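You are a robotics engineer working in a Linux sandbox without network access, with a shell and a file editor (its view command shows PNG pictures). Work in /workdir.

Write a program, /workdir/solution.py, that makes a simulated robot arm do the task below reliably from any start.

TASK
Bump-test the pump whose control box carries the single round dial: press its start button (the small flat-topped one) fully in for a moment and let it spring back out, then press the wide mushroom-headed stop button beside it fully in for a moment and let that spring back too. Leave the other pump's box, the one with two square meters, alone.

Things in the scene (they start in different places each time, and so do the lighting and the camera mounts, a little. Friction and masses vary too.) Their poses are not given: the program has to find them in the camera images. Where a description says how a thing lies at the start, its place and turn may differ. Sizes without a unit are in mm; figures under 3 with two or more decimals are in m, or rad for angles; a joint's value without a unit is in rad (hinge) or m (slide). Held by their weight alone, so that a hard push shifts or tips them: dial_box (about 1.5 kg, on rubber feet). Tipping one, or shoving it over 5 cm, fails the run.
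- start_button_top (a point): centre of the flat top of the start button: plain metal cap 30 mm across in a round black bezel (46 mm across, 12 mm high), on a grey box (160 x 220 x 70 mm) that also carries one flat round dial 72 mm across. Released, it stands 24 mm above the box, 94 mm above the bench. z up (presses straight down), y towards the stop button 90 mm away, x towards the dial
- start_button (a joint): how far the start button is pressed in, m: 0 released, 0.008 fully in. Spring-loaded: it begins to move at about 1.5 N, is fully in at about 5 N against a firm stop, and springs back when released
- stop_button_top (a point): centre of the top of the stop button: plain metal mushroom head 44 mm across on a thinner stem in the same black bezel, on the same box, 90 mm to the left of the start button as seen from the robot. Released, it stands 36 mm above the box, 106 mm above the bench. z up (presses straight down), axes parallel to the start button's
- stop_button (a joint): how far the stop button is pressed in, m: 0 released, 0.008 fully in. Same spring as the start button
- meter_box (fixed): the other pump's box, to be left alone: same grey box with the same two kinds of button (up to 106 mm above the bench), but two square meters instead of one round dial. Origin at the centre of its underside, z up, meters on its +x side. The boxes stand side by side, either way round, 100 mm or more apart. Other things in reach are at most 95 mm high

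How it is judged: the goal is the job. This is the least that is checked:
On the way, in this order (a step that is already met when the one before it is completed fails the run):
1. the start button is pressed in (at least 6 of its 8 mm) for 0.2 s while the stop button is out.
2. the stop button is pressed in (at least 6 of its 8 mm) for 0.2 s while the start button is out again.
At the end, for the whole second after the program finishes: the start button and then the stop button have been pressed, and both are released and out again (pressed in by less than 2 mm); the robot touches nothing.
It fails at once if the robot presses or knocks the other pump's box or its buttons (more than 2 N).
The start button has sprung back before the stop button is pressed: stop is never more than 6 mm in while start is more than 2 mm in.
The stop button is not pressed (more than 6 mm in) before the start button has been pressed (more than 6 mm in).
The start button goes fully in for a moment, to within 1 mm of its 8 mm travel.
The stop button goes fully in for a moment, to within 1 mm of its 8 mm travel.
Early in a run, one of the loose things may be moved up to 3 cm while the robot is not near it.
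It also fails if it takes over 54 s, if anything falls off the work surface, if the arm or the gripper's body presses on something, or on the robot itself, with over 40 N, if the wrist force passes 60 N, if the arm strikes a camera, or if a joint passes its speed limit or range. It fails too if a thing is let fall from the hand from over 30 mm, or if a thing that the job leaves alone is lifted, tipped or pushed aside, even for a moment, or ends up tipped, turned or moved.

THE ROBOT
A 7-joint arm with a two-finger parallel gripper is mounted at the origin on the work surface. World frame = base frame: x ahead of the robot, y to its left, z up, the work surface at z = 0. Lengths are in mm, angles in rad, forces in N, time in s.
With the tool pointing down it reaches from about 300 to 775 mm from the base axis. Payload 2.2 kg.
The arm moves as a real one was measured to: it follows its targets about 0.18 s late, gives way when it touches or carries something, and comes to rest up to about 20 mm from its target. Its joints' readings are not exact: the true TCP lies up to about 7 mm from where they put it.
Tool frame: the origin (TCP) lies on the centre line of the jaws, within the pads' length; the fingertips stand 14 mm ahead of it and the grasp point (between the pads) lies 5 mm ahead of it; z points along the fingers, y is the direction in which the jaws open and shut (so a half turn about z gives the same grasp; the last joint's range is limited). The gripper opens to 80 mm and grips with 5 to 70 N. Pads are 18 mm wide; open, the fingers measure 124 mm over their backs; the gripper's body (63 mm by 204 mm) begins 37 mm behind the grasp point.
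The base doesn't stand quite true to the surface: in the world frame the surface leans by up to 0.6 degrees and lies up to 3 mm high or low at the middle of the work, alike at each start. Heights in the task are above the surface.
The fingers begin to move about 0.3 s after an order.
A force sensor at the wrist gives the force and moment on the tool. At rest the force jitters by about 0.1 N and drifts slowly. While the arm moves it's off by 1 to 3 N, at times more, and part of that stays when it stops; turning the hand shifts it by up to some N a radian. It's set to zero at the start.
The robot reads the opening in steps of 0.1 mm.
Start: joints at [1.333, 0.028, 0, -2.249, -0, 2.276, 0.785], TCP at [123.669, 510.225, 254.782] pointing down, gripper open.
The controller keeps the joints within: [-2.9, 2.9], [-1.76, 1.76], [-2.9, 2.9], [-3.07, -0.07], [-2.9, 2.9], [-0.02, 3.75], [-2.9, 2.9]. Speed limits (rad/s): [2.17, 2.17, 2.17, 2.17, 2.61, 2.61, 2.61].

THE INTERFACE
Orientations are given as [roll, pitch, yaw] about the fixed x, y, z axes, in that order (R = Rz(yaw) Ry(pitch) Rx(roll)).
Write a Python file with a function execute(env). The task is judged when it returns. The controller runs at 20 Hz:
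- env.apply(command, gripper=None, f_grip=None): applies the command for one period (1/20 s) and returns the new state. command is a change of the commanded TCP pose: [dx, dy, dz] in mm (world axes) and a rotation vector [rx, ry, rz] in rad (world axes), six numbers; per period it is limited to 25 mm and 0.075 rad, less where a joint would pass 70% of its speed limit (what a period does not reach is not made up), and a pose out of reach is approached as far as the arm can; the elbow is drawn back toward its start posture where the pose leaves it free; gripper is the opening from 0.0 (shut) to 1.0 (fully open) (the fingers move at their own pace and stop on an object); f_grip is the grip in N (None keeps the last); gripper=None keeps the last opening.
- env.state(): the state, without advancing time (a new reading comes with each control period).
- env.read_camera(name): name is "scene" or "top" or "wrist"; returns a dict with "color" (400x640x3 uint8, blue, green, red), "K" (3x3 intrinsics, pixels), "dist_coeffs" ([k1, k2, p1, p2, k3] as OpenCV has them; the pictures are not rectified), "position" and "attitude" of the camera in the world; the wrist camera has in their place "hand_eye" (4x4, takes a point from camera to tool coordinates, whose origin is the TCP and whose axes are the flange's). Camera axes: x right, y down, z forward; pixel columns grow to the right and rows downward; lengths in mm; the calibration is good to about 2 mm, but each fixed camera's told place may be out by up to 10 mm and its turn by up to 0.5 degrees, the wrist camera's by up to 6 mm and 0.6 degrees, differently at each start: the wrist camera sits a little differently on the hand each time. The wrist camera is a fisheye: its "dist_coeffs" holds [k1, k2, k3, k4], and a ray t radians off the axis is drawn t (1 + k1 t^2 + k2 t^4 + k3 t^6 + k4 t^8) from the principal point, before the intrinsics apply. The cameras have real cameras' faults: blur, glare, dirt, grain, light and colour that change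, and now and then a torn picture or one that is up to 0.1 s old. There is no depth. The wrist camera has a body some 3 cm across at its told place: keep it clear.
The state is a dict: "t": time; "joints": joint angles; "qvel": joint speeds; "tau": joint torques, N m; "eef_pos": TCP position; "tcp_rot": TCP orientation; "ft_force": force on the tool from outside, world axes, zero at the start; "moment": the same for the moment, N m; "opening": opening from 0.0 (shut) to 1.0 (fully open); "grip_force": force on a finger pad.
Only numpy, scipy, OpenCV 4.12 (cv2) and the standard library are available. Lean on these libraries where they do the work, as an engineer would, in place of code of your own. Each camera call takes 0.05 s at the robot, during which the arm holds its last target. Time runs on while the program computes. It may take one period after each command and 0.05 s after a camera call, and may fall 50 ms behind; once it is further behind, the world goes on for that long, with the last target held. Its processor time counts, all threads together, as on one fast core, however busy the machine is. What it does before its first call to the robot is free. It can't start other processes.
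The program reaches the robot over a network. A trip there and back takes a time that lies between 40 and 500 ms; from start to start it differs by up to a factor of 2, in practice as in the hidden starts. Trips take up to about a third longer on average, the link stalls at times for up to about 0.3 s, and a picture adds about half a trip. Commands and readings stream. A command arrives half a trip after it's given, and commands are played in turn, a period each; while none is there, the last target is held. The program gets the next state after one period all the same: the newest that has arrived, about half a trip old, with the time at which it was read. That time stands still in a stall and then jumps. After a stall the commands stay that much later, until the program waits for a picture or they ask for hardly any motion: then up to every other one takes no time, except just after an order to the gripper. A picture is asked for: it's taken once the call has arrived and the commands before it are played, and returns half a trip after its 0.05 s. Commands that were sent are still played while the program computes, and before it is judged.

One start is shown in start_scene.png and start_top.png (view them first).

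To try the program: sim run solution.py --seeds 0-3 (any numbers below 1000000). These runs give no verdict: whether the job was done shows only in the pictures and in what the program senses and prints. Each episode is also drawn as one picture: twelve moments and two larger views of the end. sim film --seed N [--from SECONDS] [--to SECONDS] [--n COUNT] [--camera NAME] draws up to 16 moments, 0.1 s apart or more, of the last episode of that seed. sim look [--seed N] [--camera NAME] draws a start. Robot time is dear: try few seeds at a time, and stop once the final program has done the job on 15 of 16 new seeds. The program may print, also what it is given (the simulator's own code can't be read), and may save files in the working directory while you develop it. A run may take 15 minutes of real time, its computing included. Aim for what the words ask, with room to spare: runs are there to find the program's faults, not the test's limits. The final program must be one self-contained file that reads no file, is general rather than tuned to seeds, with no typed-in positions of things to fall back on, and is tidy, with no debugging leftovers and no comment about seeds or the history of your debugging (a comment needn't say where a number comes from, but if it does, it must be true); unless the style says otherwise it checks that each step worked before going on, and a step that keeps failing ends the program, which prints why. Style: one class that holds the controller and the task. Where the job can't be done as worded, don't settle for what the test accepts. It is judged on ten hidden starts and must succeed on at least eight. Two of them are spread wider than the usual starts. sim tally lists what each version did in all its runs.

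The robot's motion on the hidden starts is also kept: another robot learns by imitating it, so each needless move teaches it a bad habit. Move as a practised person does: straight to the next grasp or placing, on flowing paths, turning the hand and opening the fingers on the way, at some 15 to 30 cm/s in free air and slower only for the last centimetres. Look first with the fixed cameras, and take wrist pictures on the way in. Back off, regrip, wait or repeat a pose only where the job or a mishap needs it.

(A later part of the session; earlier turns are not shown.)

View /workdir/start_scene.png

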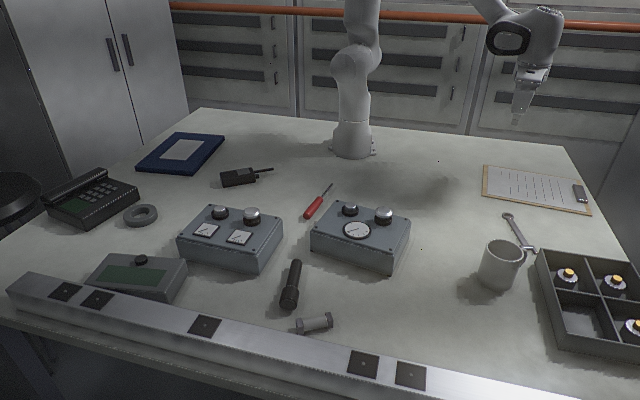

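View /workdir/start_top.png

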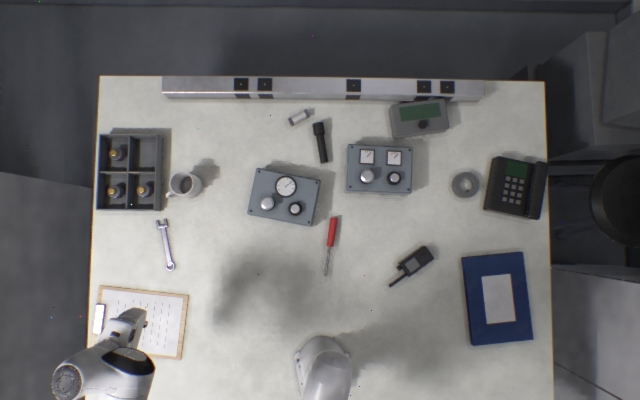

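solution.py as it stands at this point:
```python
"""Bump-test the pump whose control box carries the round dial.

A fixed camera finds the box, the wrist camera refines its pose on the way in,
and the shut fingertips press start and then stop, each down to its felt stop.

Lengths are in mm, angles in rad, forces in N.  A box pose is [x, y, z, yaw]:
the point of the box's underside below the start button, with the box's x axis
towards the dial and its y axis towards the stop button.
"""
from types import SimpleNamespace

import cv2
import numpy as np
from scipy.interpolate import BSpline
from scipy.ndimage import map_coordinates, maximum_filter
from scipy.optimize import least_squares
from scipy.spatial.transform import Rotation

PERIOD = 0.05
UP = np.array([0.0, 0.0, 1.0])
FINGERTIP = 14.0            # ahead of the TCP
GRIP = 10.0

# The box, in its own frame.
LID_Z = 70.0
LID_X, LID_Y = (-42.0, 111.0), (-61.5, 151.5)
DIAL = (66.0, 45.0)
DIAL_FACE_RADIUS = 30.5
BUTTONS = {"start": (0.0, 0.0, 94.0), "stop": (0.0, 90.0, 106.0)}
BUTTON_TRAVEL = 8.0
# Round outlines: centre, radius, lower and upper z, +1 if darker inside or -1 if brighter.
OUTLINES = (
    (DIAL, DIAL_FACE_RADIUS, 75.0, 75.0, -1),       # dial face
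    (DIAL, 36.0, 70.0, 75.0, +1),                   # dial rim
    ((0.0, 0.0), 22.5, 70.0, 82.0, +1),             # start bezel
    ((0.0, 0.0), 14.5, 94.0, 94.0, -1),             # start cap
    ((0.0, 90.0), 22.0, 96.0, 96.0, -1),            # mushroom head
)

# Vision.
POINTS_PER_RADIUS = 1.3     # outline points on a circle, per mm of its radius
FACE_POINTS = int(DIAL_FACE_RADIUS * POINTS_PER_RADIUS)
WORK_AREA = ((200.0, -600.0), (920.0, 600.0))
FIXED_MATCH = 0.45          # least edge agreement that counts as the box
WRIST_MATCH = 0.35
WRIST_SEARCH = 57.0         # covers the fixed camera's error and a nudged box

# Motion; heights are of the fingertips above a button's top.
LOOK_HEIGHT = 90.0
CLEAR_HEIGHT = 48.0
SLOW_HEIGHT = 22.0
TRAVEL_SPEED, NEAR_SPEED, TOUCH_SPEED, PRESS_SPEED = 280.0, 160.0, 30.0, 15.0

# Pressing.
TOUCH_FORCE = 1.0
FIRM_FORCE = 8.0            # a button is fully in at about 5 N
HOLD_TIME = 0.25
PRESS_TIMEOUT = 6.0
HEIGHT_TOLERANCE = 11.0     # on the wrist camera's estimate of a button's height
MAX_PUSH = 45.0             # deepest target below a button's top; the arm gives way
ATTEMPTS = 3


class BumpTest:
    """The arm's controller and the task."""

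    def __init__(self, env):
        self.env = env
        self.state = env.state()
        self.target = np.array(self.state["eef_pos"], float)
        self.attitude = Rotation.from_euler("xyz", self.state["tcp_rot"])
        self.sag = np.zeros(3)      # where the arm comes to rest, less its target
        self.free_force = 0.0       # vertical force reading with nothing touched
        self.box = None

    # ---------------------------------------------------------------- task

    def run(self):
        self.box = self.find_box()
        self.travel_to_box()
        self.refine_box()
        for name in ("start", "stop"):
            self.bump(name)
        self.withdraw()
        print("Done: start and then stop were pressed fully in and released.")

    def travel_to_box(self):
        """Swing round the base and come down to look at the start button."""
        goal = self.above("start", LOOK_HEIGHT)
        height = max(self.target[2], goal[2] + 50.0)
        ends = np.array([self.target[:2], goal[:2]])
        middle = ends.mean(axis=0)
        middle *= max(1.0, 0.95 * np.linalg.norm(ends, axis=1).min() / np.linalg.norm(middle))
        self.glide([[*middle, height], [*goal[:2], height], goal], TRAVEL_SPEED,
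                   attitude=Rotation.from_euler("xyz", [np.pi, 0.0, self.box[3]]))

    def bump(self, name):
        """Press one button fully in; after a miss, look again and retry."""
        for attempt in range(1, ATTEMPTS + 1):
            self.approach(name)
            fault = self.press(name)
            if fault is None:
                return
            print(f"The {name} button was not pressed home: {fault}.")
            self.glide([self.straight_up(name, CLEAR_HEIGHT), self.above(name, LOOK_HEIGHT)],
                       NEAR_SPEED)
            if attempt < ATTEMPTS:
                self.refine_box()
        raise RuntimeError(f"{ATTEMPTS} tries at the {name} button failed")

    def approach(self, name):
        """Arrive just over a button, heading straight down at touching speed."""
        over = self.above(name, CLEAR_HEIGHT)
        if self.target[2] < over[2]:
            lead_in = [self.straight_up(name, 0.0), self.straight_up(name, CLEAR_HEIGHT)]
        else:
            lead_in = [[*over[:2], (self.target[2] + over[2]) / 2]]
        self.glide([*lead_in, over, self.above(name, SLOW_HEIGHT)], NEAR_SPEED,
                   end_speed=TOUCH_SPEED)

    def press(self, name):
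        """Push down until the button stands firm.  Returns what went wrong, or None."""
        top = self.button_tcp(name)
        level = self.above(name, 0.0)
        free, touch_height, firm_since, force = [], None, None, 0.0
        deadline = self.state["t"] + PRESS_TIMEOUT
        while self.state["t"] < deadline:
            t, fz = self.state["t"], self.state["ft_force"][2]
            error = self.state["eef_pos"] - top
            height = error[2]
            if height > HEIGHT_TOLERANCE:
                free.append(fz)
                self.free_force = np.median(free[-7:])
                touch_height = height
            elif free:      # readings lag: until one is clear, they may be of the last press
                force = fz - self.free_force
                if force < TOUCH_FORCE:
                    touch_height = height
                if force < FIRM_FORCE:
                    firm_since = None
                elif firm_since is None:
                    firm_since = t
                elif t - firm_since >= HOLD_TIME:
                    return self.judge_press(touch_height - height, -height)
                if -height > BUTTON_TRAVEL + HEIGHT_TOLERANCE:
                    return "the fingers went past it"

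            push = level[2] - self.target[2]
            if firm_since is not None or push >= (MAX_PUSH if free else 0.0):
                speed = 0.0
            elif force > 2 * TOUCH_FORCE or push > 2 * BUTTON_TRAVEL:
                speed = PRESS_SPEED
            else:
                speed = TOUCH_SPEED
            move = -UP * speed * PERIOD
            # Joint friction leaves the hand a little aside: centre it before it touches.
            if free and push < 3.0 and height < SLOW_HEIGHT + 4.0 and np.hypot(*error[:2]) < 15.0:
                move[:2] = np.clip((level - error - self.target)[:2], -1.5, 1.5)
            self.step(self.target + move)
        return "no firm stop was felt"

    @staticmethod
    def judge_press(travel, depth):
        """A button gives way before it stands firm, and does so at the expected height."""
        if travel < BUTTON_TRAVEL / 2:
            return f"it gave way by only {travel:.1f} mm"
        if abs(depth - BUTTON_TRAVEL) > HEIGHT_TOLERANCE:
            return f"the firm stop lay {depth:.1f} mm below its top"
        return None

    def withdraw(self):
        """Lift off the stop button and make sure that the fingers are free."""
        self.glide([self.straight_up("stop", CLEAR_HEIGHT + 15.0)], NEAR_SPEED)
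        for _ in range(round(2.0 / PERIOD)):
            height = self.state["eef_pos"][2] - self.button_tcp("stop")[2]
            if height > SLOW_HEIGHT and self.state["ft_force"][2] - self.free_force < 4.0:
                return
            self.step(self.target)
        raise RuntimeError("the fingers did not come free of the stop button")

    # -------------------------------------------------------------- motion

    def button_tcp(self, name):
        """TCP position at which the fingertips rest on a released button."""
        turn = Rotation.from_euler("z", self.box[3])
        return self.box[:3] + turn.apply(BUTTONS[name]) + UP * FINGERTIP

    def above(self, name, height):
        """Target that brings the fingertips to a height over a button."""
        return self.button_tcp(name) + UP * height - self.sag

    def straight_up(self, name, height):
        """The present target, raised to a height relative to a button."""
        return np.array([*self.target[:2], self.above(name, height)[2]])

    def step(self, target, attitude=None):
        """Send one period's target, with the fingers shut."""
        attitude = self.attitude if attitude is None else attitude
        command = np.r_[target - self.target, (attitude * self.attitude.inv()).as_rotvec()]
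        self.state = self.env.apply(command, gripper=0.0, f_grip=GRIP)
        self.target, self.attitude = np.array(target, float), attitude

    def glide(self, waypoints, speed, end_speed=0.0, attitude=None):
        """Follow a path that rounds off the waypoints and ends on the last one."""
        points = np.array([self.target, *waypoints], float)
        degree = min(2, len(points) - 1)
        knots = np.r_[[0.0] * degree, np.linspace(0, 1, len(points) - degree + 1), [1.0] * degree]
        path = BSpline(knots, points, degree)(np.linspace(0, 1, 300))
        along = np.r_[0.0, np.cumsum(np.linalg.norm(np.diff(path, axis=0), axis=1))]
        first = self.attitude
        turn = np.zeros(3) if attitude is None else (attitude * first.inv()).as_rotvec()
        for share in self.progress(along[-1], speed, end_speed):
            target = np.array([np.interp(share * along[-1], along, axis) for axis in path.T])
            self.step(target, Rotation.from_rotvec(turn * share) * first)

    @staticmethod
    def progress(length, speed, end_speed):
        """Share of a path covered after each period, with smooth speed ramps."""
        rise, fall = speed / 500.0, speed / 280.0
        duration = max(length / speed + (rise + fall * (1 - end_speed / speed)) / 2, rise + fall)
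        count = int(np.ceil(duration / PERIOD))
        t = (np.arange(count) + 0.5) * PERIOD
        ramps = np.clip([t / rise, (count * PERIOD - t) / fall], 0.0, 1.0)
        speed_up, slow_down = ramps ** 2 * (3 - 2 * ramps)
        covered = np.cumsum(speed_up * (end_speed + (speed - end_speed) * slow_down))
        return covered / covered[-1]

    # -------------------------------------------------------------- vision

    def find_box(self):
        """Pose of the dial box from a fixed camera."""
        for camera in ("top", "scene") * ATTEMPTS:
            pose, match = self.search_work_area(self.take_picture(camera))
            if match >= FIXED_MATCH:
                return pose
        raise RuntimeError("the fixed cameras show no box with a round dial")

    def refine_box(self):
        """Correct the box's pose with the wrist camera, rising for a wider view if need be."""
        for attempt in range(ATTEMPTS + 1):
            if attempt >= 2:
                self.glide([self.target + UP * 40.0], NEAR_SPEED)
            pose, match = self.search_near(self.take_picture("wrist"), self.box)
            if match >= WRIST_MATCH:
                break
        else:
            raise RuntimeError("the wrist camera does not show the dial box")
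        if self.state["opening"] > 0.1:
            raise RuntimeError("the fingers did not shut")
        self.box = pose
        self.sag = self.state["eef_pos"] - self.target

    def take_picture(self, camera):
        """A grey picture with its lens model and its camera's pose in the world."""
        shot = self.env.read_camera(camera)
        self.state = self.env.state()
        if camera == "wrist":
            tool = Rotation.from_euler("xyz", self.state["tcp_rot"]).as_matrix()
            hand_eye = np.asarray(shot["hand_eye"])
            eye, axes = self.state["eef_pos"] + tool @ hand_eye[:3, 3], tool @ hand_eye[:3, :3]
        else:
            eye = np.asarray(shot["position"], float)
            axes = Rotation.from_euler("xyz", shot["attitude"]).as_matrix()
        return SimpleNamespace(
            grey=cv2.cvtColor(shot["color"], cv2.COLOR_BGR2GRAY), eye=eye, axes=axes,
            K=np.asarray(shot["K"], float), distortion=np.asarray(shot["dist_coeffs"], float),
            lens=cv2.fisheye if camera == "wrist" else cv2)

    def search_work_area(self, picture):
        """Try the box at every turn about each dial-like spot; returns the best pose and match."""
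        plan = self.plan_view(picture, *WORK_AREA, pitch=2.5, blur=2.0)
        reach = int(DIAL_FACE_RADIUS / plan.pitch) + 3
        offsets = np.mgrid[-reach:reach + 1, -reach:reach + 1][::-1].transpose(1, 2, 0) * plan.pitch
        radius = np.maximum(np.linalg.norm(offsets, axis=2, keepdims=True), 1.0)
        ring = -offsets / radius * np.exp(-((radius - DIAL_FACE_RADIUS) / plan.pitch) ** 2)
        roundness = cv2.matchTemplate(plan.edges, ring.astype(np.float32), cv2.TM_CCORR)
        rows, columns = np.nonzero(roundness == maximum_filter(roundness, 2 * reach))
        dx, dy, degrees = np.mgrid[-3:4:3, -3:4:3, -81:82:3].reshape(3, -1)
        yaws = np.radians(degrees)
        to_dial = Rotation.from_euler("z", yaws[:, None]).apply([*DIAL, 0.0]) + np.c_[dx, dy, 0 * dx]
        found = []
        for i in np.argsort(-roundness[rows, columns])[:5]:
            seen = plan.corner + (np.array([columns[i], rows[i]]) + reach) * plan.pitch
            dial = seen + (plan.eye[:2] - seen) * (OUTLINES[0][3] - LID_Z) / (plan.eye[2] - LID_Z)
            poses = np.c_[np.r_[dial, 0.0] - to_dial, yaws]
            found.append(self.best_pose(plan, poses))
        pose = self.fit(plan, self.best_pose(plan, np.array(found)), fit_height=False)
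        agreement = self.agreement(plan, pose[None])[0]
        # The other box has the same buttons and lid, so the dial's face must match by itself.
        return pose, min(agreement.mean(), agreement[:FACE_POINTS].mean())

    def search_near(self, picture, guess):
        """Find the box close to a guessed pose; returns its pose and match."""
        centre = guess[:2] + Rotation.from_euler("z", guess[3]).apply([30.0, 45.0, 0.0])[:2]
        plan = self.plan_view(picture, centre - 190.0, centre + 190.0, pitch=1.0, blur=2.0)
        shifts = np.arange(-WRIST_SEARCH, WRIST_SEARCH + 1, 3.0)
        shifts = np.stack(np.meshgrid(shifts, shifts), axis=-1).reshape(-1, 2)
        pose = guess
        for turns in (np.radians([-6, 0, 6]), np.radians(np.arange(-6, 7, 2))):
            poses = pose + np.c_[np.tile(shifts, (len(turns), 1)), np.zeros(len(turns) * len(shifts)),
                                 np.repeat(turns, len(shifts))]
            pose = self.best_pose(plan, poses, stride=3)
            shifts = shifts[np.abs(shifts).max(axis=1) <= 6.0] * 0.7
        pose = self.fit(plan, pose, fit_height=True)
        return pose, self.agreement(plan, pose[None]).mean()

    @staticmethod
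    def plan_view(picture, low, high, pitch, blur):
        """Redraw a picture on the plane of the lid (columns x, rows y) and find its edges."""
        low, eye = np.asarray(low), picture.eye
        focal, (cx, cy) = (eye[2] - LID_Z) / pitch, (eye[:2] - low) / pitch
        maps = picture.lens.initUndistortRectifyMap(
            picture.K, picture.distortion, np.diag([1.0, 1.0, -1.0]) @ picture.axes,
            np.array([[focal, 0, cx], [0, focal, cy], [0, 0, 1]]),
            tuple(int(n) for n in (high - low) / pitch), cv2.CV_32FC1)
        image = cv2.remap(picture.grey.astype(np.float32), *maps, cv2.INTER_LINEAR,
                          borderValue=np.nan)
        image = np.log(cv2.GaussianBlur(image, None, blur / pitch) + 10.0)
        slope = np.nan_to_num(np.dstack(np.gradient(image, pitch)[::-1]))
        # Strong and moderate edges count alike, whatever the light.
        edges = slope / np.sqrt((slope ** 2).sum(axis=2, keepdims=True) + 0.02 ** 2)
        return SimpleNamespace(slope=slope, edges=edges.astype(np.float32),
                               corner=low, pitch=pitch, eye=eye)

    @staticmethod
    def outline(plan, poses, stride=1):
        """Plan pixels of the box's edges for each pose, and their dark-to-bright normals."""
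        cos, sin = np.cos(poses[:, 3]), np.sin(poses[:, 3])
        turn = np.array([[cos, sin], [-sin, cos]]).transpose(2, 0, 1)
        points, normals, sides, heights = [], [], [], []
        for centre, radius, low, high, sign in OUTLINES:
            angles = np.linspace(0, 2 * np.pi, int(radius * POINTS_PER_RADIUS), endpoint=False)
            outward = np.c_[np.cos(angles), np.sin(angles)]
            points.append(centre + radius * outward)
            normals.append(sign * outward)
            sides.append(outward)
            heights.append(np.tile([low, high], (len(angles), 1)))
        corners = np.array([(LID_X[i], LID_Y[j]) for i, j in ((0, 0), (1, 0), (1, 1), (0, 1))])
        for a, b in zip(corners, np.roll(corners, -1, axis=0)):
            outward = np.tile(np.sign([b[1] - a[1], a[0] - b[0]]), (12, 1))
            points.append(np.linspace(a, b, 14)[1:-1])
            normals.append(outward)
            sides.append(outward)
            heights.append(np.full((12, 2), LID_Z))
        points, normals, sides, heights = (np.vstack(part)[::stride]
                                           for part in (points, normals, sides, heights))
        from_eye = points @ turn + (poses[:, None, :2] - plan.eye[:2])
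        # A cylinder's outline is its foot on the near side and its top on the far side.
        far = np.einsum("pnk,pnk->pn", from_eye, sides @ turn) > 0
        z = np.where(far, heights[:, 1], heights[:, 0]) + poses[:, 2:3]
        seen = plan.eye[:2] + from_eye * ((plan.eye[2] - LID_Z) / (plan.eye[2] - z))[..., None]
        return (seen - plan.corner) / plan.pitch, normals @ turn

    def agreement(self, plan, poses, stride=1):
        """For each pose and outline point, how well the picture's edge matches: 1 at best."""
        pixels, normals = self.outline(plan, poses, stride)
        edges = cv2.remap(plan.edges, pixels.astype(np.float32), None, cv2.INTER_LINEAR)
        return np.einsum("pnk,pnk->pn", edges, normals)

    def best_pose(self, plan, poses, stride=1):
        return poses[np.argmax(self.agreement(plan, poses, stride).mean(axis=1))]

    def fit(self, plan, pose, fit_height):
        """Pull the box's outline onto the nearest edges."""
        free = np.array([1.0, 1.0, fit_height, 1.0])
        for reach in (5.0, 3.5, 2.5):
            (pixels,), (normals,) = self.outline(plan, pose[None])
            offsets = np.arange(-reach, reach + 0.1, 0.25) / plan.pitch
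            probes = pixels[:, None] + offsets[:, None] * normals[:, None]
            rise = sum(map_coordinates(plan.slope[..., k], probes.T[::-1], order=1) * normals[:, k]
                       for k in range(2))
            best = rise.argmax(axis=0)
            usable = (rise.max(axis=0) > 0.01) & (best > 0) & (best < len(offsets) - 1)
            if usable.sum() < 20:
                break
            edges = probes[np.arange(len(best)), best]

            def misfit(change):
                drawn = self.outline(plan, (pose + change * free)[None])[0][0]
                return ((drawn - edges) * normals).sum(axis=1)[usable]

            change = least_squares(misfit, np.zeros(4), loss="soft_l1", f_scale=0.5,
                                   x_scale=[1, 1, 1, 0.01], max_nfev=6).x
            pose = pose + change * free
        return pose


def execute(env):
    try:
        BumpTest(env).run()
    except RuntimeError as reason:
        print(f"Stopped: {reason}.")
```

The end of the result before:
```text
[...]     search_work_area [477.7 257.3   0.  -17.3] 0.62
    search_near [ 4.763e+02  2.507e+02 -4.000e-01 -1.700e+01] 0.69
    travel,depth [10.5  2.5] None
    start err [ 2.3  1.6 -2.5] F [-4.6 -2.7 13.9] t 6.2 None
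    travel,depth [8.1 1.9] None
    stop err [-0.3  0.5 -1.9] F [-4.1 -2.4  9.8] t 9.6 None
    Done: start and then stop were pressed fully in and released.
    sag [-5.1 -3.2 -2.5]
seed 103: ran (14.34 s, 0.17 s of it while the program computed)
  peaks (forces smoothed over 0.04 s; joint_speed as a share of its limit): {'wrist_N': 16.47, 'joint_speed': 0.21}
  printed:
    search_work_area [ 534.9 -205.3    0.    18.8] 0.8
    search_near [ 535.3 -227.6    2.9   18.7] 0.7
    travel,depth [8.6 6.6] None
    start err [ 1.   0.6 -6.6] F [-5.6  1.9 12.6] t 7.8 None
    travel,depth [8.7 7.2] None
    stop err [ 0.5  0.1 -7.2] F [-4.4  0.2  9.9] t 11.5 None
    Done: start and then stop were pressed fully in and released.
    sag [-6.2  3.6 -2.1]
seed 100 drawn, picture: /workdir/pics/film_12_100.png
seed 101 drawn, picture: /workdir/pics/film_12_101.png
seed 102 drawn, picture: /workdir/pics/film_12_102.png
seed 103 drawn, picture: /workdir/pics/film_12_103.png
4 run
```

```bash
cd /workdir; OMP_NUM_THREADS=1 python3 tv.py | grep -E '^(scene|top) (4|13|33|41) '; sim film --seed 102 --from 3.5 --to 11 --n 16 --camera wrist; sim film --seed 101 --from 7.9 --to 13.3 --n 12 --camera wrist
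```

```text
top 4 [ 361.7 -267.6    0.   -29.7] 0.74 false 0.13  0.08s
top 13 [473.2  53.4   0.  -23.4] 0.67 false 0.20  0.07s
top 33 [ 555.1 -243.2    0.     5.9] 0.45 false 0.34  0.08s
top 41 [713.1 111.4   0.   18.7] 0.46 false 0.10  0.07s
scene 4 [ 415.9 -260.     0.   -27.4] 0.36 false 0.16  0.09s
scene 13 [498.   54.4   0.  -23. ] 0.46 false 0.19  0.08s
picture: /workdir/pics/part_0_102.png
picture: /workdir/pics/part_1_101.png
```

View /workdir/pics/part_0_102.png

View /workdir/pics/part_1_101.png

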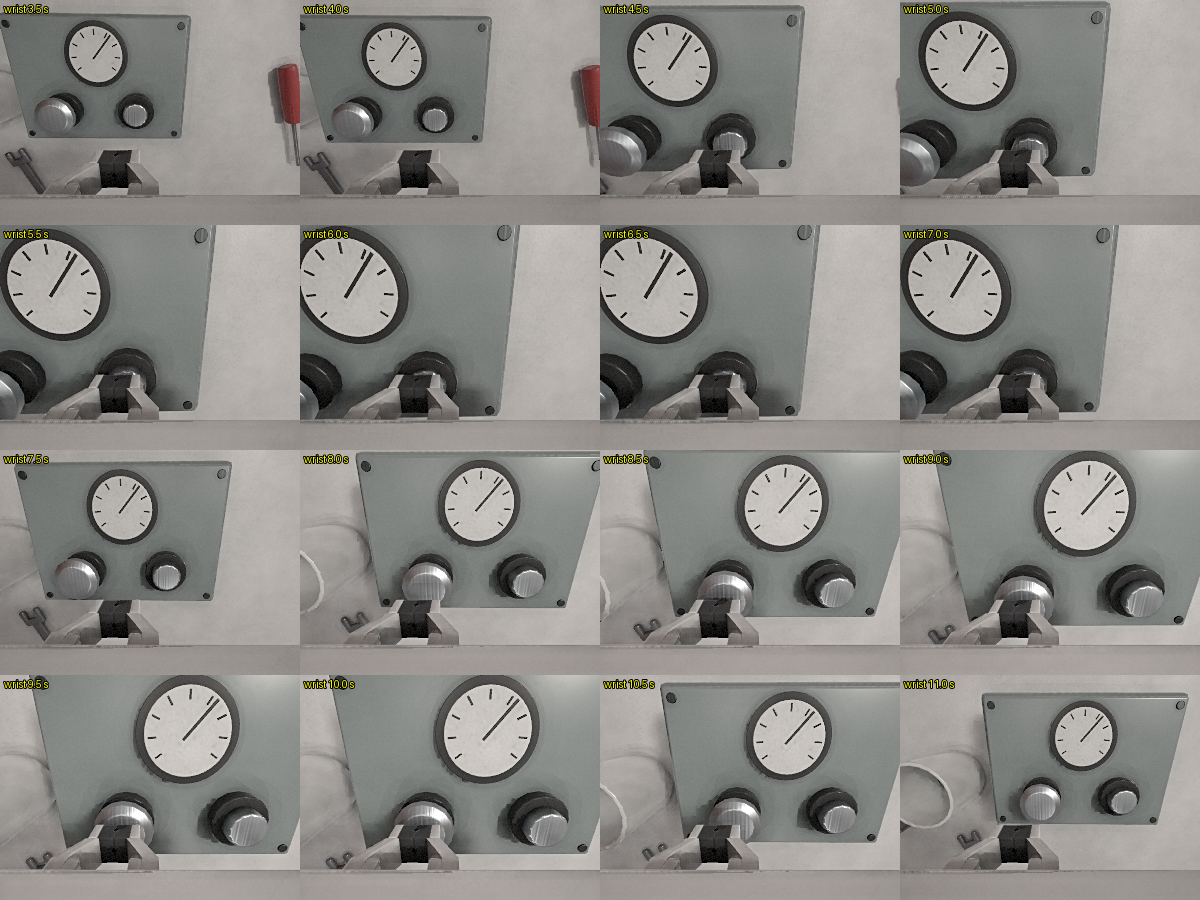

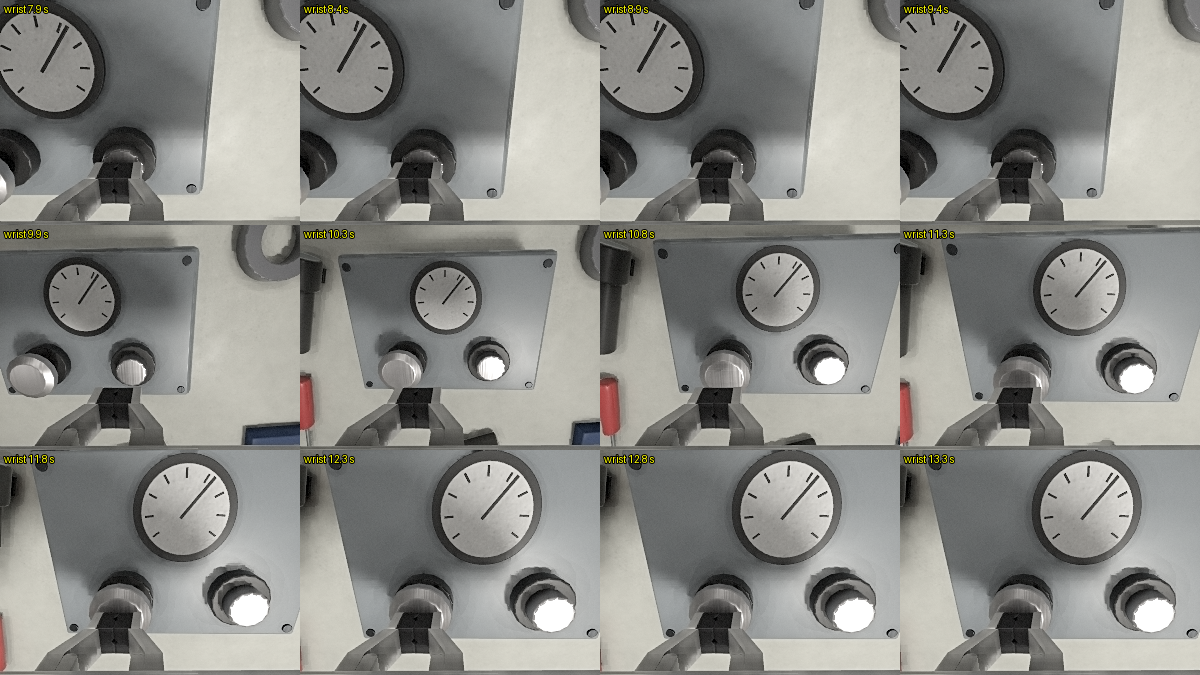

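```bash
cd /workdir; python3 - <<'E'
s=open('solution.py').read()
s=s.replace("FIXED_MATCH = 0.45 ","FIXED_MATCH = 0.40 ")
s=s.replace("return self.judge_press(touch_height - height, -height)","return self.judge_press(name, touch_height - height, -height, force)")
s=s.replace("def judge_press(travel, depth):","def judge_press(name, travel, depth, force):")
s=s.replace('''mm below its top"
        return None''','''mm below its top"
        print(f"The {name} button gave way by {travel:.1f} mm and stood firm at {force:.0f} N.")
        return None''')
open('solution.py','w').write(s)
w=open('wrap.txt').read().replace("np.round(a,1),r","np.round(a[1:],1),r")
open('wrap.txt','w').write(w)
w=w.replace("            r=f(*a)\n","            r=f(*a)\n            if n=='search_near' and not w.ev: r=(r[0]+np.r_[Rotation.from_euler('z',r[0][3]).apply([0,-42,0]),0],r[1])\n")
open('inj.py','w').write(s+w)
E
cat > tw.py <<'E'
import pickle,glob,numpy as np,cv2,solution as S,tv
rng=np.random.default_rng(1)
for f in sorted(glob.glob('d/r_*')):
    d=pickle.load(open(f,'rb'));n,c,st,_=d['pics'][1];out=[]
    for mode in ('plain','dark','bright','shift'):
      for k in range(3):
        im=c['color'].astype('f4')
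        if mode=='dark': im=im*.3+rng.normal(0,4,im.shape)
        if mode=='bright': im=cv2.GaussianBlur(im*2.2,None,2)+rng.normal(0,6,im.shape)
        c2=dict(c,color=im.clip(0,255).astype('u1'))
        if mode=='shift':
            K=np.array(c['K']);K[1,2]-=90;c2=dict(c,K=K,color=c['color'][90:])
        b=S.BumpTest(tv.E(c2,st));p,m=b.search_near(b.take_picture('wrist'),d['box']*[1,1,0,1]+rng.uniform(-1,1,4)*[50,50,0,.12])
        out.append('%.1f/%.2f'%(np.linalg.norm((p-d['box'])[:3]),m))
    print(*out)
E
OMP_NUM_THREADS=1 python3 tw.py; sim run inj.py --seeds 103
```

```text
0.2/0.66 0.2/0.66 0.2/0.66 0.3/0.64 0.3/0.64 0.4/0.64 0.8/0.59 0.7/0.59 0.7/0.59 0.5/0.47 1.0/0.47 0.6/0.48
0.1/0.67 0.2/0.67 0.1/0.67 0.3/0.66 0.1/0.66 0.2/0.65 1.3/0.65 0.8/0.65 1.2/0.65 1.1/0.46 0.7/0.46 0.9/0.46
0.1/0.60 0.2/0.60 0.2/0.60 0.1/0.58 0.1/0.59 0.2/0.58 1.7/0.40 1.7/0.40 1.8/0.40 1.2/0.37 1.3/0.37 2.0/0.37
0.1/0.60 0.1/0.60 0.1/0.60 0.2/0.58 0.3/0.58 0.1/0.59 1.7/0.40 1.6/0.40 2.1/0.40 2.1/0.37 1.6/0.37 0.8/0.37
0.5/0.68 0.2/0.68 0.4/0.68 0.6/0.66 0.7/0.66 1.0/0.66 1.0/0.67 0.8/0.67 1.0/0.67 1.1/0.47 1.8/0.47 1.4/0.47
0.5/0.70 0.3/0.70 0.4/0.70 0.6/0.68 0.4/0.68 0.3/0.68 0.3/0.62 0.2/0.62 0.2/0.62 0.1/0.49 0.3/0.50 0.2/0.50
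0.1/0.68 0.1/0.68 0.1/0.68 0.2/0.67 0.3/0.67 0.3/0.67 0.5/0.63 0.6/0.63 0.6/0.63 0.6/0.48 0.6/0.48 0.4/0.48
0.0/0.71 0.1/0.70 0.1/0.71 0.1/0.69 0.2/0.69 0.2/0.69 0.3/0.68 0.2/0.68 0.3/0.68 0.2/0.51 0.2/0.50 0.3/0.50
seed 103: ran (20.44 s, 0.2 s of it while the program computed)
  peaks (forces smoothed over 0.04 s; joint_speed as a share of its limit): {'wrist_N': 12.5, 'joint_speed': 0.21}
  printed:
    search_work_area [ 534.9 -205.3    0.    18.8] 0.8
    search_near [ 548.8 -267.4    2.9   18.7] 0.7
    start err [ -0.1   0.6 -19.2] F [-0.6 -1.  -0.1] t 8.0 the fingers went past it
    The start button was not pressed home: the fingers went past it.
    search_near [ 533.6 -230.1    6.8   18.5] 0.68
    The start button gave way by 9.6 mm and stood firm at 9 N.
    travel,depth [ 9.6 10.4  9.3] None
    start err [ -0.7   1.  -10.4] F [-3.9  1.2  9.1] t 13.4 None
    The stop button gave way by 9.4 mm and stood firm at 10 N.
    travel,depth [ 9.4 11.2  9.6] None
    stop err [ -1.   -0.2 -11.2] F [-4.8  0.4  9.5] t 17.4 None
    Done: start and then stop were pressed fully in and released.
    sag [ 1.9  2.1 -4.8]
seed 103 drawn, picture: /workdir/pics/film_13_103.png
1 run
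```

```bash
cd /workdir; python3 - <<'E'
s=open('solution.py').read()
s=s.replace("FIRM_FORCE = 8.0 ","FIRM_FORCE = 9.0 ")
s=s.replace('''            poses = pose + np.c_[np.tile(shifts, (len(turns), 1)), np.zeros(len(turns) * len(shifts)),
                                 np.repeat(turns, len(shifts))]
''','''            poses = pose + np.vstack([np.c_[shifts, np.tile([0.0, turn], (len(shifts), 1))]
                                      for turn in turns])
''')
s=s.replace('''        to_dial = Rotation.from_euler("z", yaws[:, None]).apply([*DIAL, 0.0]) + np.c_[dx, dy, 0 * dx]
''','''        to_dial = Rotation.from_euler("z", yaws[:, None]).apply([*DIAL, 0.0])
        to_dial[:, :2] += np.c_[dx, dy]
''')
s=s.replace("(OUTLINES[0][3] - LID_Z)","(DIAL_Z - LID_Z)").replace("DIAL_FACE_RADIUS = 30.5\n","DIAL_FACE_RADIUS = 30.5\nDIAL_Z = 75.0\n")
s=s.replace("75.0, 75.0, -1),       #","DIAL_Z, DIAL_Z, -1),   #").replace("70.0, 75.0, +1),                   #","LID_Z, DIAL_Z, +1),                #").replace("70.0, 82.0, +1),             #","LID_Z, 82.0, +1),            #")
open('solution.py','w').write(s)
E
awk 'length>100' solution.py; sed -n 1,175p solution.py; OMP_NUM_THREADS=1 python3 tw.py | head -1; sim run solution.py --seeds 2000-2007
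```

```text
"""Bump-test the pump whose control box carries the round dial.

A fixed camera finds the box, the wrist camera refines its pose on the way in,
and the shut fingertips press start and then stop, each down to its felt stop.

Lengths are in mm, angles in rad, forces in N.  A box pose is [x, y, z, yaw]:
the point of the box's underside below the start button, with the box's x axis
towards the dial and its y axis towards the stop button.
"""
from types import SimpleNamespace

import cv2
import numpy as np
from scipy.interpolate import BSpline
from scipy.ndimage import map_coordinates, maximum_filter
from scipy.optimize import least_squares
from scipy.spatial.transform import Rotation

PERIOD = 0.05
UP = np.array([0.0, 0.0, 1.0])
FINGERTIP = 14.0            # ahead of the TCP
GRIP = 10.0

# The box, in its own frame.
LID_Z = 70.0
LID_X, LID_Y = (-42.0, 111.0), (-61.5, 151.5)
DIAL = (66.0, 45.0)
DIAL_FACE_RADIUS = 30.5
DIAL_Z = 75.0
BUTTONS = {"start": (0.0, 0.0, 94.0), "stop": (0.0, 90.0, 106.0)}
BUTTON_TRAVEL = 8.0
# Round outlines: centre, radius, lower and upper z, +1 if darker inside or -1 if brighter.
OUTLINES = (
    (DIAL, DIAL_FACE_RADIUS, DIAL_Z, DIAL_Z, -1),   # dial face
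    (DIAL, 36.0, LID_Z, DIAL_Z, +1),                # dial rim
    ((0.0, 0.0), 22.5, LID_Z, 82.0, +1),            # start bezel
    ((0.0, 0.0), 14.5, 94.0, 94.0, -1),             # start cap
    ((0.0, 90.0), 22.0, 96.0, 96.0, -1),            # mushroom head
)

# Vision.
POINTS_PER_RADIUS = 1.3     # outline points on a circle, per mm of its radius
FACE_POINTS = int(DIAL_FACE_RADIUS * POINTS_PER_RADIUS)
WORK_AREA = ((200.0, -600.0), (920.0, 600.0))
FIXED_MATCH = 0.40          # least edge agreement that counts as the box
WRIST_MATCH = 0.35
WRIST_SEARCH = 57.0         # covers the fixed camera's error and a nudged box

# Motion; heights are of the fingertips above a button's top.
LOOK_HEIGHT = 90.0
CLEAR_HEIGHT = 48.0
SLOW_HEIGHT = 22.0
TRAVEL_SPEED, NEAR_SPEED, TOUCH_SPEED, PRESS_SPEED = 280.0, 160.0, 30.0, 15.0

# Pressing.
TOUCH_FORCE = 1.0
FIRM_FORCE = 9.0            # a button is fully in at about 5 N
HOLD_TIME = 0.25
PRESS_TIMEOUT = 6.0
HEIGHT_TOLERANCE = 11.0     # on the wrist camera's estimate of a button's height
MAX_PUSH = 45.0             # deepest target below a button's top; the arm gives way
ATTEMPTS = 3


class BumpTest:
    """The arm's controller and the task."""

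    def __init__(self, env):
        self.env = env
        self.state = env.state()
        self.target = np.array(self.state["eef_pos"], float)
        self.attitude = Rotation.from_euler("xyz", self.state["tcp_rot"])
        self.sag = np.zeros(3)      # where the arm comes to rest, less its target
        self.free_force = 0.0       # vertical force reading with nothing touched
        self.box = None

    # ---------------------------------------------------------------- task

    def run(self):
        self.box = self.find_box()
        self.travel_to_box()
        self.refine_box()
        for name in ("start", "stop"):
            self.bump(name)
        self.withdraw()
        print("Done: start and then stop were pressed fully in and released.")

    def travel_to_box(self):
        """Swing round the base and come down to look at the start button."""
        goal = self.above("start", LOOK_HEIGHT)
        height = max(self.target[2], goal[2] + 50.0)
        ends = np.array([self.target[:2], goal[:2]])
        middle = ends.mean(axis=0)
        middle *= max(1.0, 0.95 * np.linalg.norm(ends, axis=1).min() / np.linalg.norm(middle))
        self.glide([[*middle, height], [*goal[:2], height], goal], TRAVEL_SPEED,
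                   attitude=Rotation.from_euler("xyz", [np.pi, 0.0, self.box[3]]))

    def bump(self, name):
        """Press one button fully in; after a miss, look again and retry."""
        for attempt in range(1, ATTEMPTS + 1):
            self.approach(name)
            fault = self.press(name)
            if fault is None:
                return
            print(f"The {name} button was not pressed home: {fault}.")
            self.glide([self.straight_up(name, CLEAR_HEIGHT), self.above(name, LOOK_HEIGHT)],
                       NEAR_SPEED)
            if attempt < ATTEMPTS:
                self.refine_box()
        raise RuntimeError(f"{ATTEMPTS} tries at the {name} button failed")

    def approach(self, name):
        """Arrive just over a button, heading straight down at touching speed."""
        over = self.above(name, CLEAR_HEIGHT)
        if self.target[2] < over[2]:
            lead_in = [self.straight_up(name, 0.0), self.straight_up(name, CLEAR_HEIGHT)]
        else:
            lead_in = [[*over[:2], (self.target[2] + over[2]) / 2]]
        self.glide([*lead_in, over, self.above(name, SLOW_HEIGHT)], NEAR_SPEED,
                   end_speed=TOUCH_SPEED)

    def press(self, name):
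        """Push down until the button stands firm.  Returns what went wrong, or None."""
        top = self.button_tcp(name)
        level = self.above(name, 0.0)
        free, touch_height, firm_since, force = [], None, None, 0.0
        deadline = self.state["t"] + PRESS_TIMEOUT
        while self.state["t"] < deadline:
            t, fz = self.state["t"], self.state["ft_force"][2]
            error = self.state["eef_pos"] - top
            height = error[2]
            if height > HEIGHT_TOLERANCE:
                free.append(fz)
                self.free_force = np.median(free[-7:])
                touch_height = height
            elif free:      # readings lag: until one is clear, they may be of the last press
                force = fz - self.free_force
                if force < TOUCH_FORCE:
                    touch_height = height
                if force < FIRM_FORCE:
                    firm_since = None
                elif firm_since is None:
                    firm_since = t
                elif t - firm_since >= HOLD_TIME:
                    return self.judge_press(name, touch_height - height, -height, force)
                if -height > BUTTON_TRAVEL + HEIGHT_TOLERANCE:
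                    return "the fingers went past it"

            push = level[2] - self.target[2]
            if firm_since is not None or push >= (MAX_PUSH if free else 0.0):
                speed = 0.0
            elif force > 2 * TOUCH_FORCE or push > 2 * BUTTON_TRAVEL:
                speed = PRESS_SPEED
            else:
                speed = TOUCH_SPEED
            move = -UP * speed * PERIOD
            # Joint friction leaves the hand a little aside: centre it before it touches.
            if free and push < 3.0 and height < SLOW_HEIGHT + 4.0 and np.hypot(*error[:2]) < 15.0:
                move[:2] = np.clip((level - error - self.target)[:2], -1.5, 1.5)
            self.step(self.target + move)
        return "no firm stop was felt"

    @staticmethod
    def judge_press(name, travel, depth, force):
        """A button gives way before it stands firm, and does so at the expected height."""
        if travel < BUTTON_TRAVEL / 2:
            return f"it gave way by only {travel:.1f} mm"
        if abs(depth - BUTTON_TRAVEL) > HEIGHT_TOLERANCE:
            return f"the firm stop lay {depth:.1f} mm below its top"
        print(f"The {name} button gave way by {travel:.1f} mm and stood firm at {force:.0f} N.")
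        return None

    def withdraw(self):
        """Lift off the stop button and make sure that the fingers are free."""
        self.glide([self.straight_up("stop", CLEAR_HEIGHT + 15.0)], NEAR_SPEED)
0.2/0.66 0.2/0.66 0.2/0.66 0.3/0.64 0.3/0.64 0.4/0.64 0.8/0.59 0.7/0.59 0.7/0.59 0.5/0.47 1.0/0.47 0.6/0.48
seed 2000: ran (15.34 s, 0.15 s of it while the program computed)
  peaks (forces smoothed over 0.04 s; joint_speed as a share of its limit): {'wrist_N': 15.72, 'joint_speed': 0.22}
  printed:
    The start button gave way by 8.6 mm and stood firm at 14 N.
    The stop button gave way by 9.1 mm and stood firm at 12 N.
    Done: start and then stop were pressed fully in and released.
seed 2001: ran (15.27 s, 0.17 s of it while the program computed)
  peaks (forces smoothed over 0.04 s; joint_speed as a share of its limit): {'wrist_N': 17.84, 'joint_speed': 0.22}
  printed:
    The start button gave way by 8.1 mm and stood firm at 13 N.
    The stop button gave way by 9.0 mm and stood firm at 13 N.
    Done: start and then stop were pressed fully in and released.
seed 2002: ran (14.42 s, 0.16 s of it while the program computed)
  peaks (forces smoothed over 0.04 s; joint_speed as a share of its limit): {'wrist_N': 14.75, 'joint_speed': 0.21}
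  printed:
    The start button gave way by 9.1 mm and stood firm at 12 N.
    The stop button gave way by 8.6 mm and stood firm at 12 N.
    Done: start and then stop were pressed fully in and released.
seed 2003: ran (13.79 s, 0.16 s of it while the program computed)
  peaks (forces smoothed over 0.04 s; joint_speed as a share of its limit): {'wrist_N': 13.98, 'joint_speed': 0.23}
  printed:
    The start button gave way by 8.9 mm and stood firm at 12 N.
    The stop button gave way by 7.8 mm and stood firm at 10 N.
    Done: start and then stop were pressed fully in and released.
seed 2004: ran (13.66 s, 0.14 s of it while the program computed)
  peaks (forces smoothed over 0.04 s; joint_speed as a share of its limit): {'wrist_N': 15.65, 'joint_speed': 0.2}
  printed:
    The start button gave way by 8.4 mm and stood firm at 13 N.
    The stop button gave way by 8.7 mm and stood firm at 11 N.
    Done: start and then stop were pressed fully in and released.
seed 2005: ran (14.09 s, 0.14 s of it while the program computed)
  peaks (forces smoothed over 0.04 s; joint_speed as a share of its limit): {'wrist_N': 15.08, 'joint_speed': 0.27}
  printed:
    The start button gave way by 9.0 mm and stood firm at 11 N.
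    The stop button gave way by 9.6 mm and stood firm at 11 N.
    Done: start and then stop were pressed fully in and released.
seed 2006: ran (14.38 s, 0.16 s of it while the program computed)
  peaks (forces smoothed over 0.04 s; joint_speed as a share of its limit): {'wrist_N': 15.26, 'joint_speed': 0.23}
  printed:
    The start button gave way by 9.3 mm and stood firm at 13 N.
    The stop button gave way by 9.5 mm and stood firm at 11 N.
    Done: start and then stop were pressed fully in and released.
seed 2007: ran (13.87 s, 0.15 s of it while the program computed)
  peaks (forces smoothed over 0.04 s; joint_speed as a share of its limit): {'wrist_N': 19.12, 'joint_speed': 0.22}
  printed:
    The start button gave way by 9.9 mm and stood firm at 16 N.
    The stop button gave way by 9.2 mm and stood firm at 14 N.
    Done: start and then stop were pressed fully in and released.
seed 2000 drawn, picture: /workdir/pics/film_21_2000.png
seed 2001 drawn, picture: /workdir/pics/film_21_2001.png
seed 2002 drawn, picture: /workdir/pics/film_21_2002.png
seed 2003 drawn, picture: /workdir/pics/film_21_2003.png
seed 2004 drawn, picture: /workdir/pics/film_21_2004.png
seed 2005 drawn, picture: /workdir/pics/film_21_2005.png
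seed 2006 drawn, picture: /workdir/pics/film_21_2006.png
seed 2007 drawn, picture: /workdir/pics/film_21_2007.png
8 run
```

```bash
cd /workdir; sim run solution.py --seeds 2008-2015 | grep -v drawn; sim tally; python3 -c "
import cv2,numpy as np,glob
im=[cv2.resize(cv2.imread(glob.glob(f'pics/film_*_{s}.png')[0])[675:],None,fx=.5,fy=.5,interpolation=cv2.INTER_AREA) for s in range(2000,2016)]
im+=[im[0]*0]*2
cv2.imwrite('d/m.png',np.vstack([np.hstack(im[i:i+3]) for i in range(0,18,3)]))"
```

View /workdir/d/m.png

```text
seed 2008: ran (15.58 s, 0.14 s of it while the program computed)
  peaks (forces smoothed over 0.04 s; joint_speed as a share of its limit): {'wrist_N': 18.85, 'joint_speed': 0.21}
  printed:
    The start button gave way by 9.1 mm and stood firm at 14 N.
    The stop button gave way by 9.1 mm and stood firm at 13 N.
    Done: start and then stop were pressed fully in and released.
seed 2009: ran (14.38 s, 0.15 s of it while the program computed)
  peaks (forces smoothed over 0.04 s; joint_speed as a share of its limit): {'wrist_N': 18.49, 'joint_speed': 0.22}
  printed:
    The start button gave way by 9.4 mm and stood firm at 15 N.
    The stop button gave way by 8.2 mm and stood firm at 10 N.
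    Done: start and then stop were pressed fully in and released.
seed 2010: ran (14.22 s, 0.15 s of it while the program computed)
  peaks (forces smoothed over 0.04 s; joint_speed as a share of its limit): {'wrist_N': 16.61, 'joint_speed': 0.22}
  printed:
    The start button gave way by 8.4 mm and stood firm at 12 N.
    The stop button gave way by 9.0 mm and stood firm at 11 N.
    Done: start and then stop were pressed fully in and released.
seed 2011: ran (14.49 s, 0.15 s of it while the program computed)
  peaks (forces smoothed over 0.04 s; joint_speed as a share of its limit): {'wrist_N': 15.31, 'joint_speed': 0.21}
  printed:
    The start button gave way by 9.0 mm and stood firm at 13 N.
    The stop button gave way by 9.1 mm and stood firm at 10 N.
    Done: start and then stop were pressed fully in and released.
seed 2012: ran (15.37 s, 0.16 s of it while the program computed)
  peaks (forces smoothed over 0.04 s; joint_speed as a share of its limit): {'wrist_N': 16.84, 'joint_speed': 0.2}
  printed:
    The start button gave way by 8.9 mm and stood firm at 12 N.
    The stop button gave way by 9.1 mm and stood firm at 11 N.
    Done: start and then stop were pressed fully in and released.
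seed 2013: ran (14.11 s, 0.15 s of it while the program computed)
  peaks (forces smoothed over 0.04 s; joint_speed as a share of its limit): {'wrist_N': 14.26, 'joint_speed': 0.22}
  printed:
    The start button gave way by 8.6 mm and stood firm at 13 N.
    The stop button gave way by 8.7 mm and stood firm at 10 N.
    Done: start and then stop were pressed fully in and released.
seed 2014: ran (12.4 s, 0.14 s of it while the program computed)
  peaks (forces smoothed over 0.04 s; joint_speed as a share of its limit): {'wrist_N': 14.78, 'joint_speed': 0.21}
  printed:
    The start button gave way by 8.4 mm and stood firm at 12 N.
    The stop button gave way by 8.2 mm and stood firm at 10 N.
    Done: start and then stop were pressed fully in and released.
seed 2015: ran (14.85 s, 0.12 s of it while the program computed)
  peaks (forces smoothed over 0.04 s; joint_speed as a share of its limit): {'wrist_N': 15.09, 'joint_speed': 0.25}
  printed:
    The start button gave way by 8.6 mm and stood firm at 13 N.
    The stop button gave way by 9.4 mm and stood firm at 13 N.
    Done: start and then stop were pressed fully in and released.
8 run
version 1, grab.py: 2 runs, on seeds 0-1; peak wrist force 0 N, highest fall 0 mm, largest shift of a thing to be left alone 0 mm
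version 2, exp.py: 2 runs, on seeds 4,41; peak wrist force 16 N, highest fall 0 mm, largest shift of a thing to be left alone 0 mm
version 3, dbg.py: 3 runs, on seeds 11,24,42; peak wrist force 22 N, highest fall 0 mm, largest shift of a thing to be left alone 0 mm
version 4, dbg.py: 5 runs, on seeds 24,100-103; peak wrist force 18 N, highest fall 0 mm, largest shift of a thing to be left alone 0 mm
version 5, inj.py: 1 runs, on seeds 103; peak wrist force 12 N, highest fall 0 mm, largest shift of a thing to be left alone 0 mm
version 6, solution.py as it stands: 16 runs, on seeds 2000-2015; peak wrist force 19 N, highest fall 0 mm, largest shift of a thing to be left alone 0 mm
```

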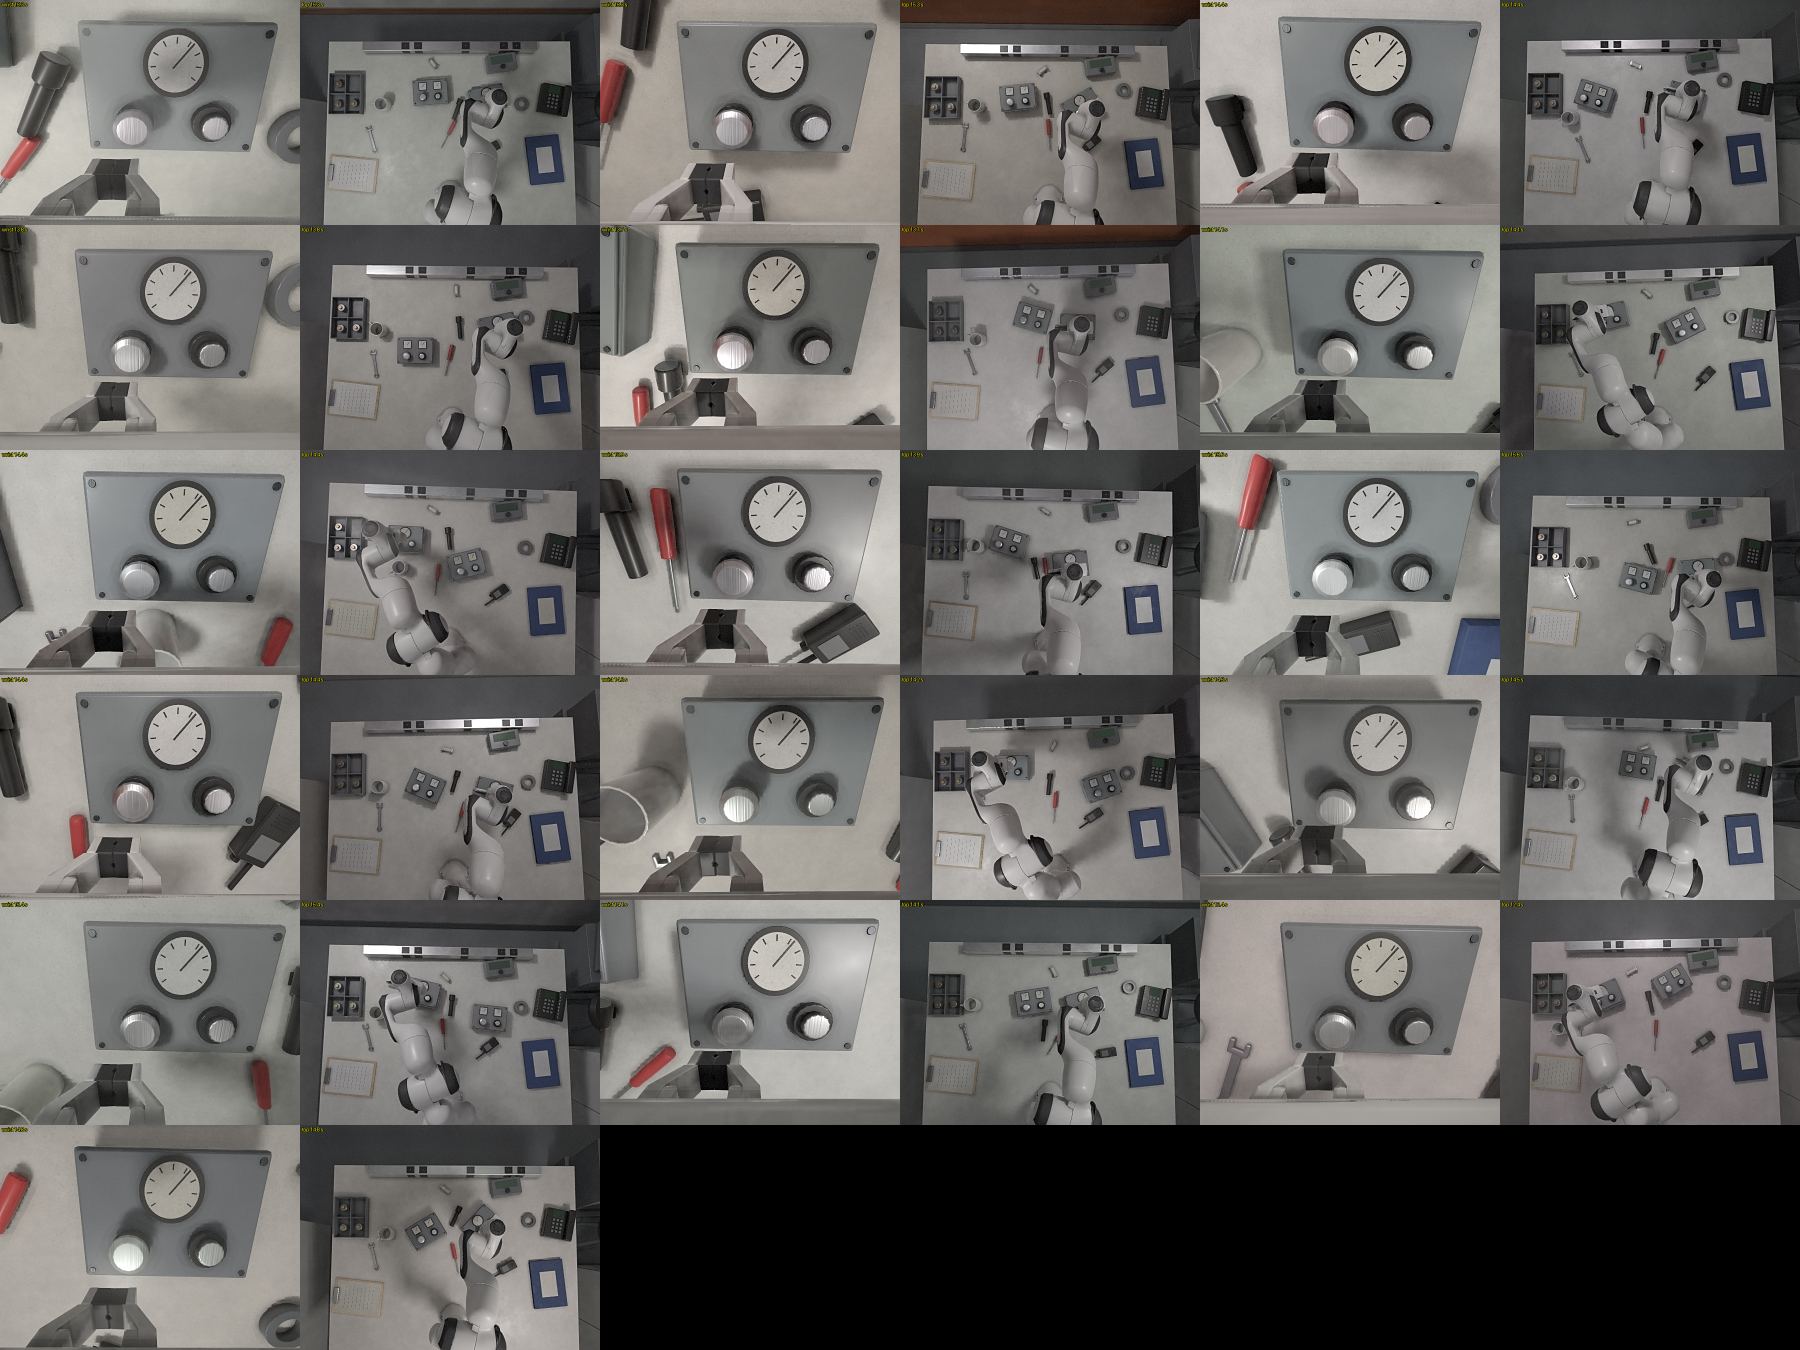

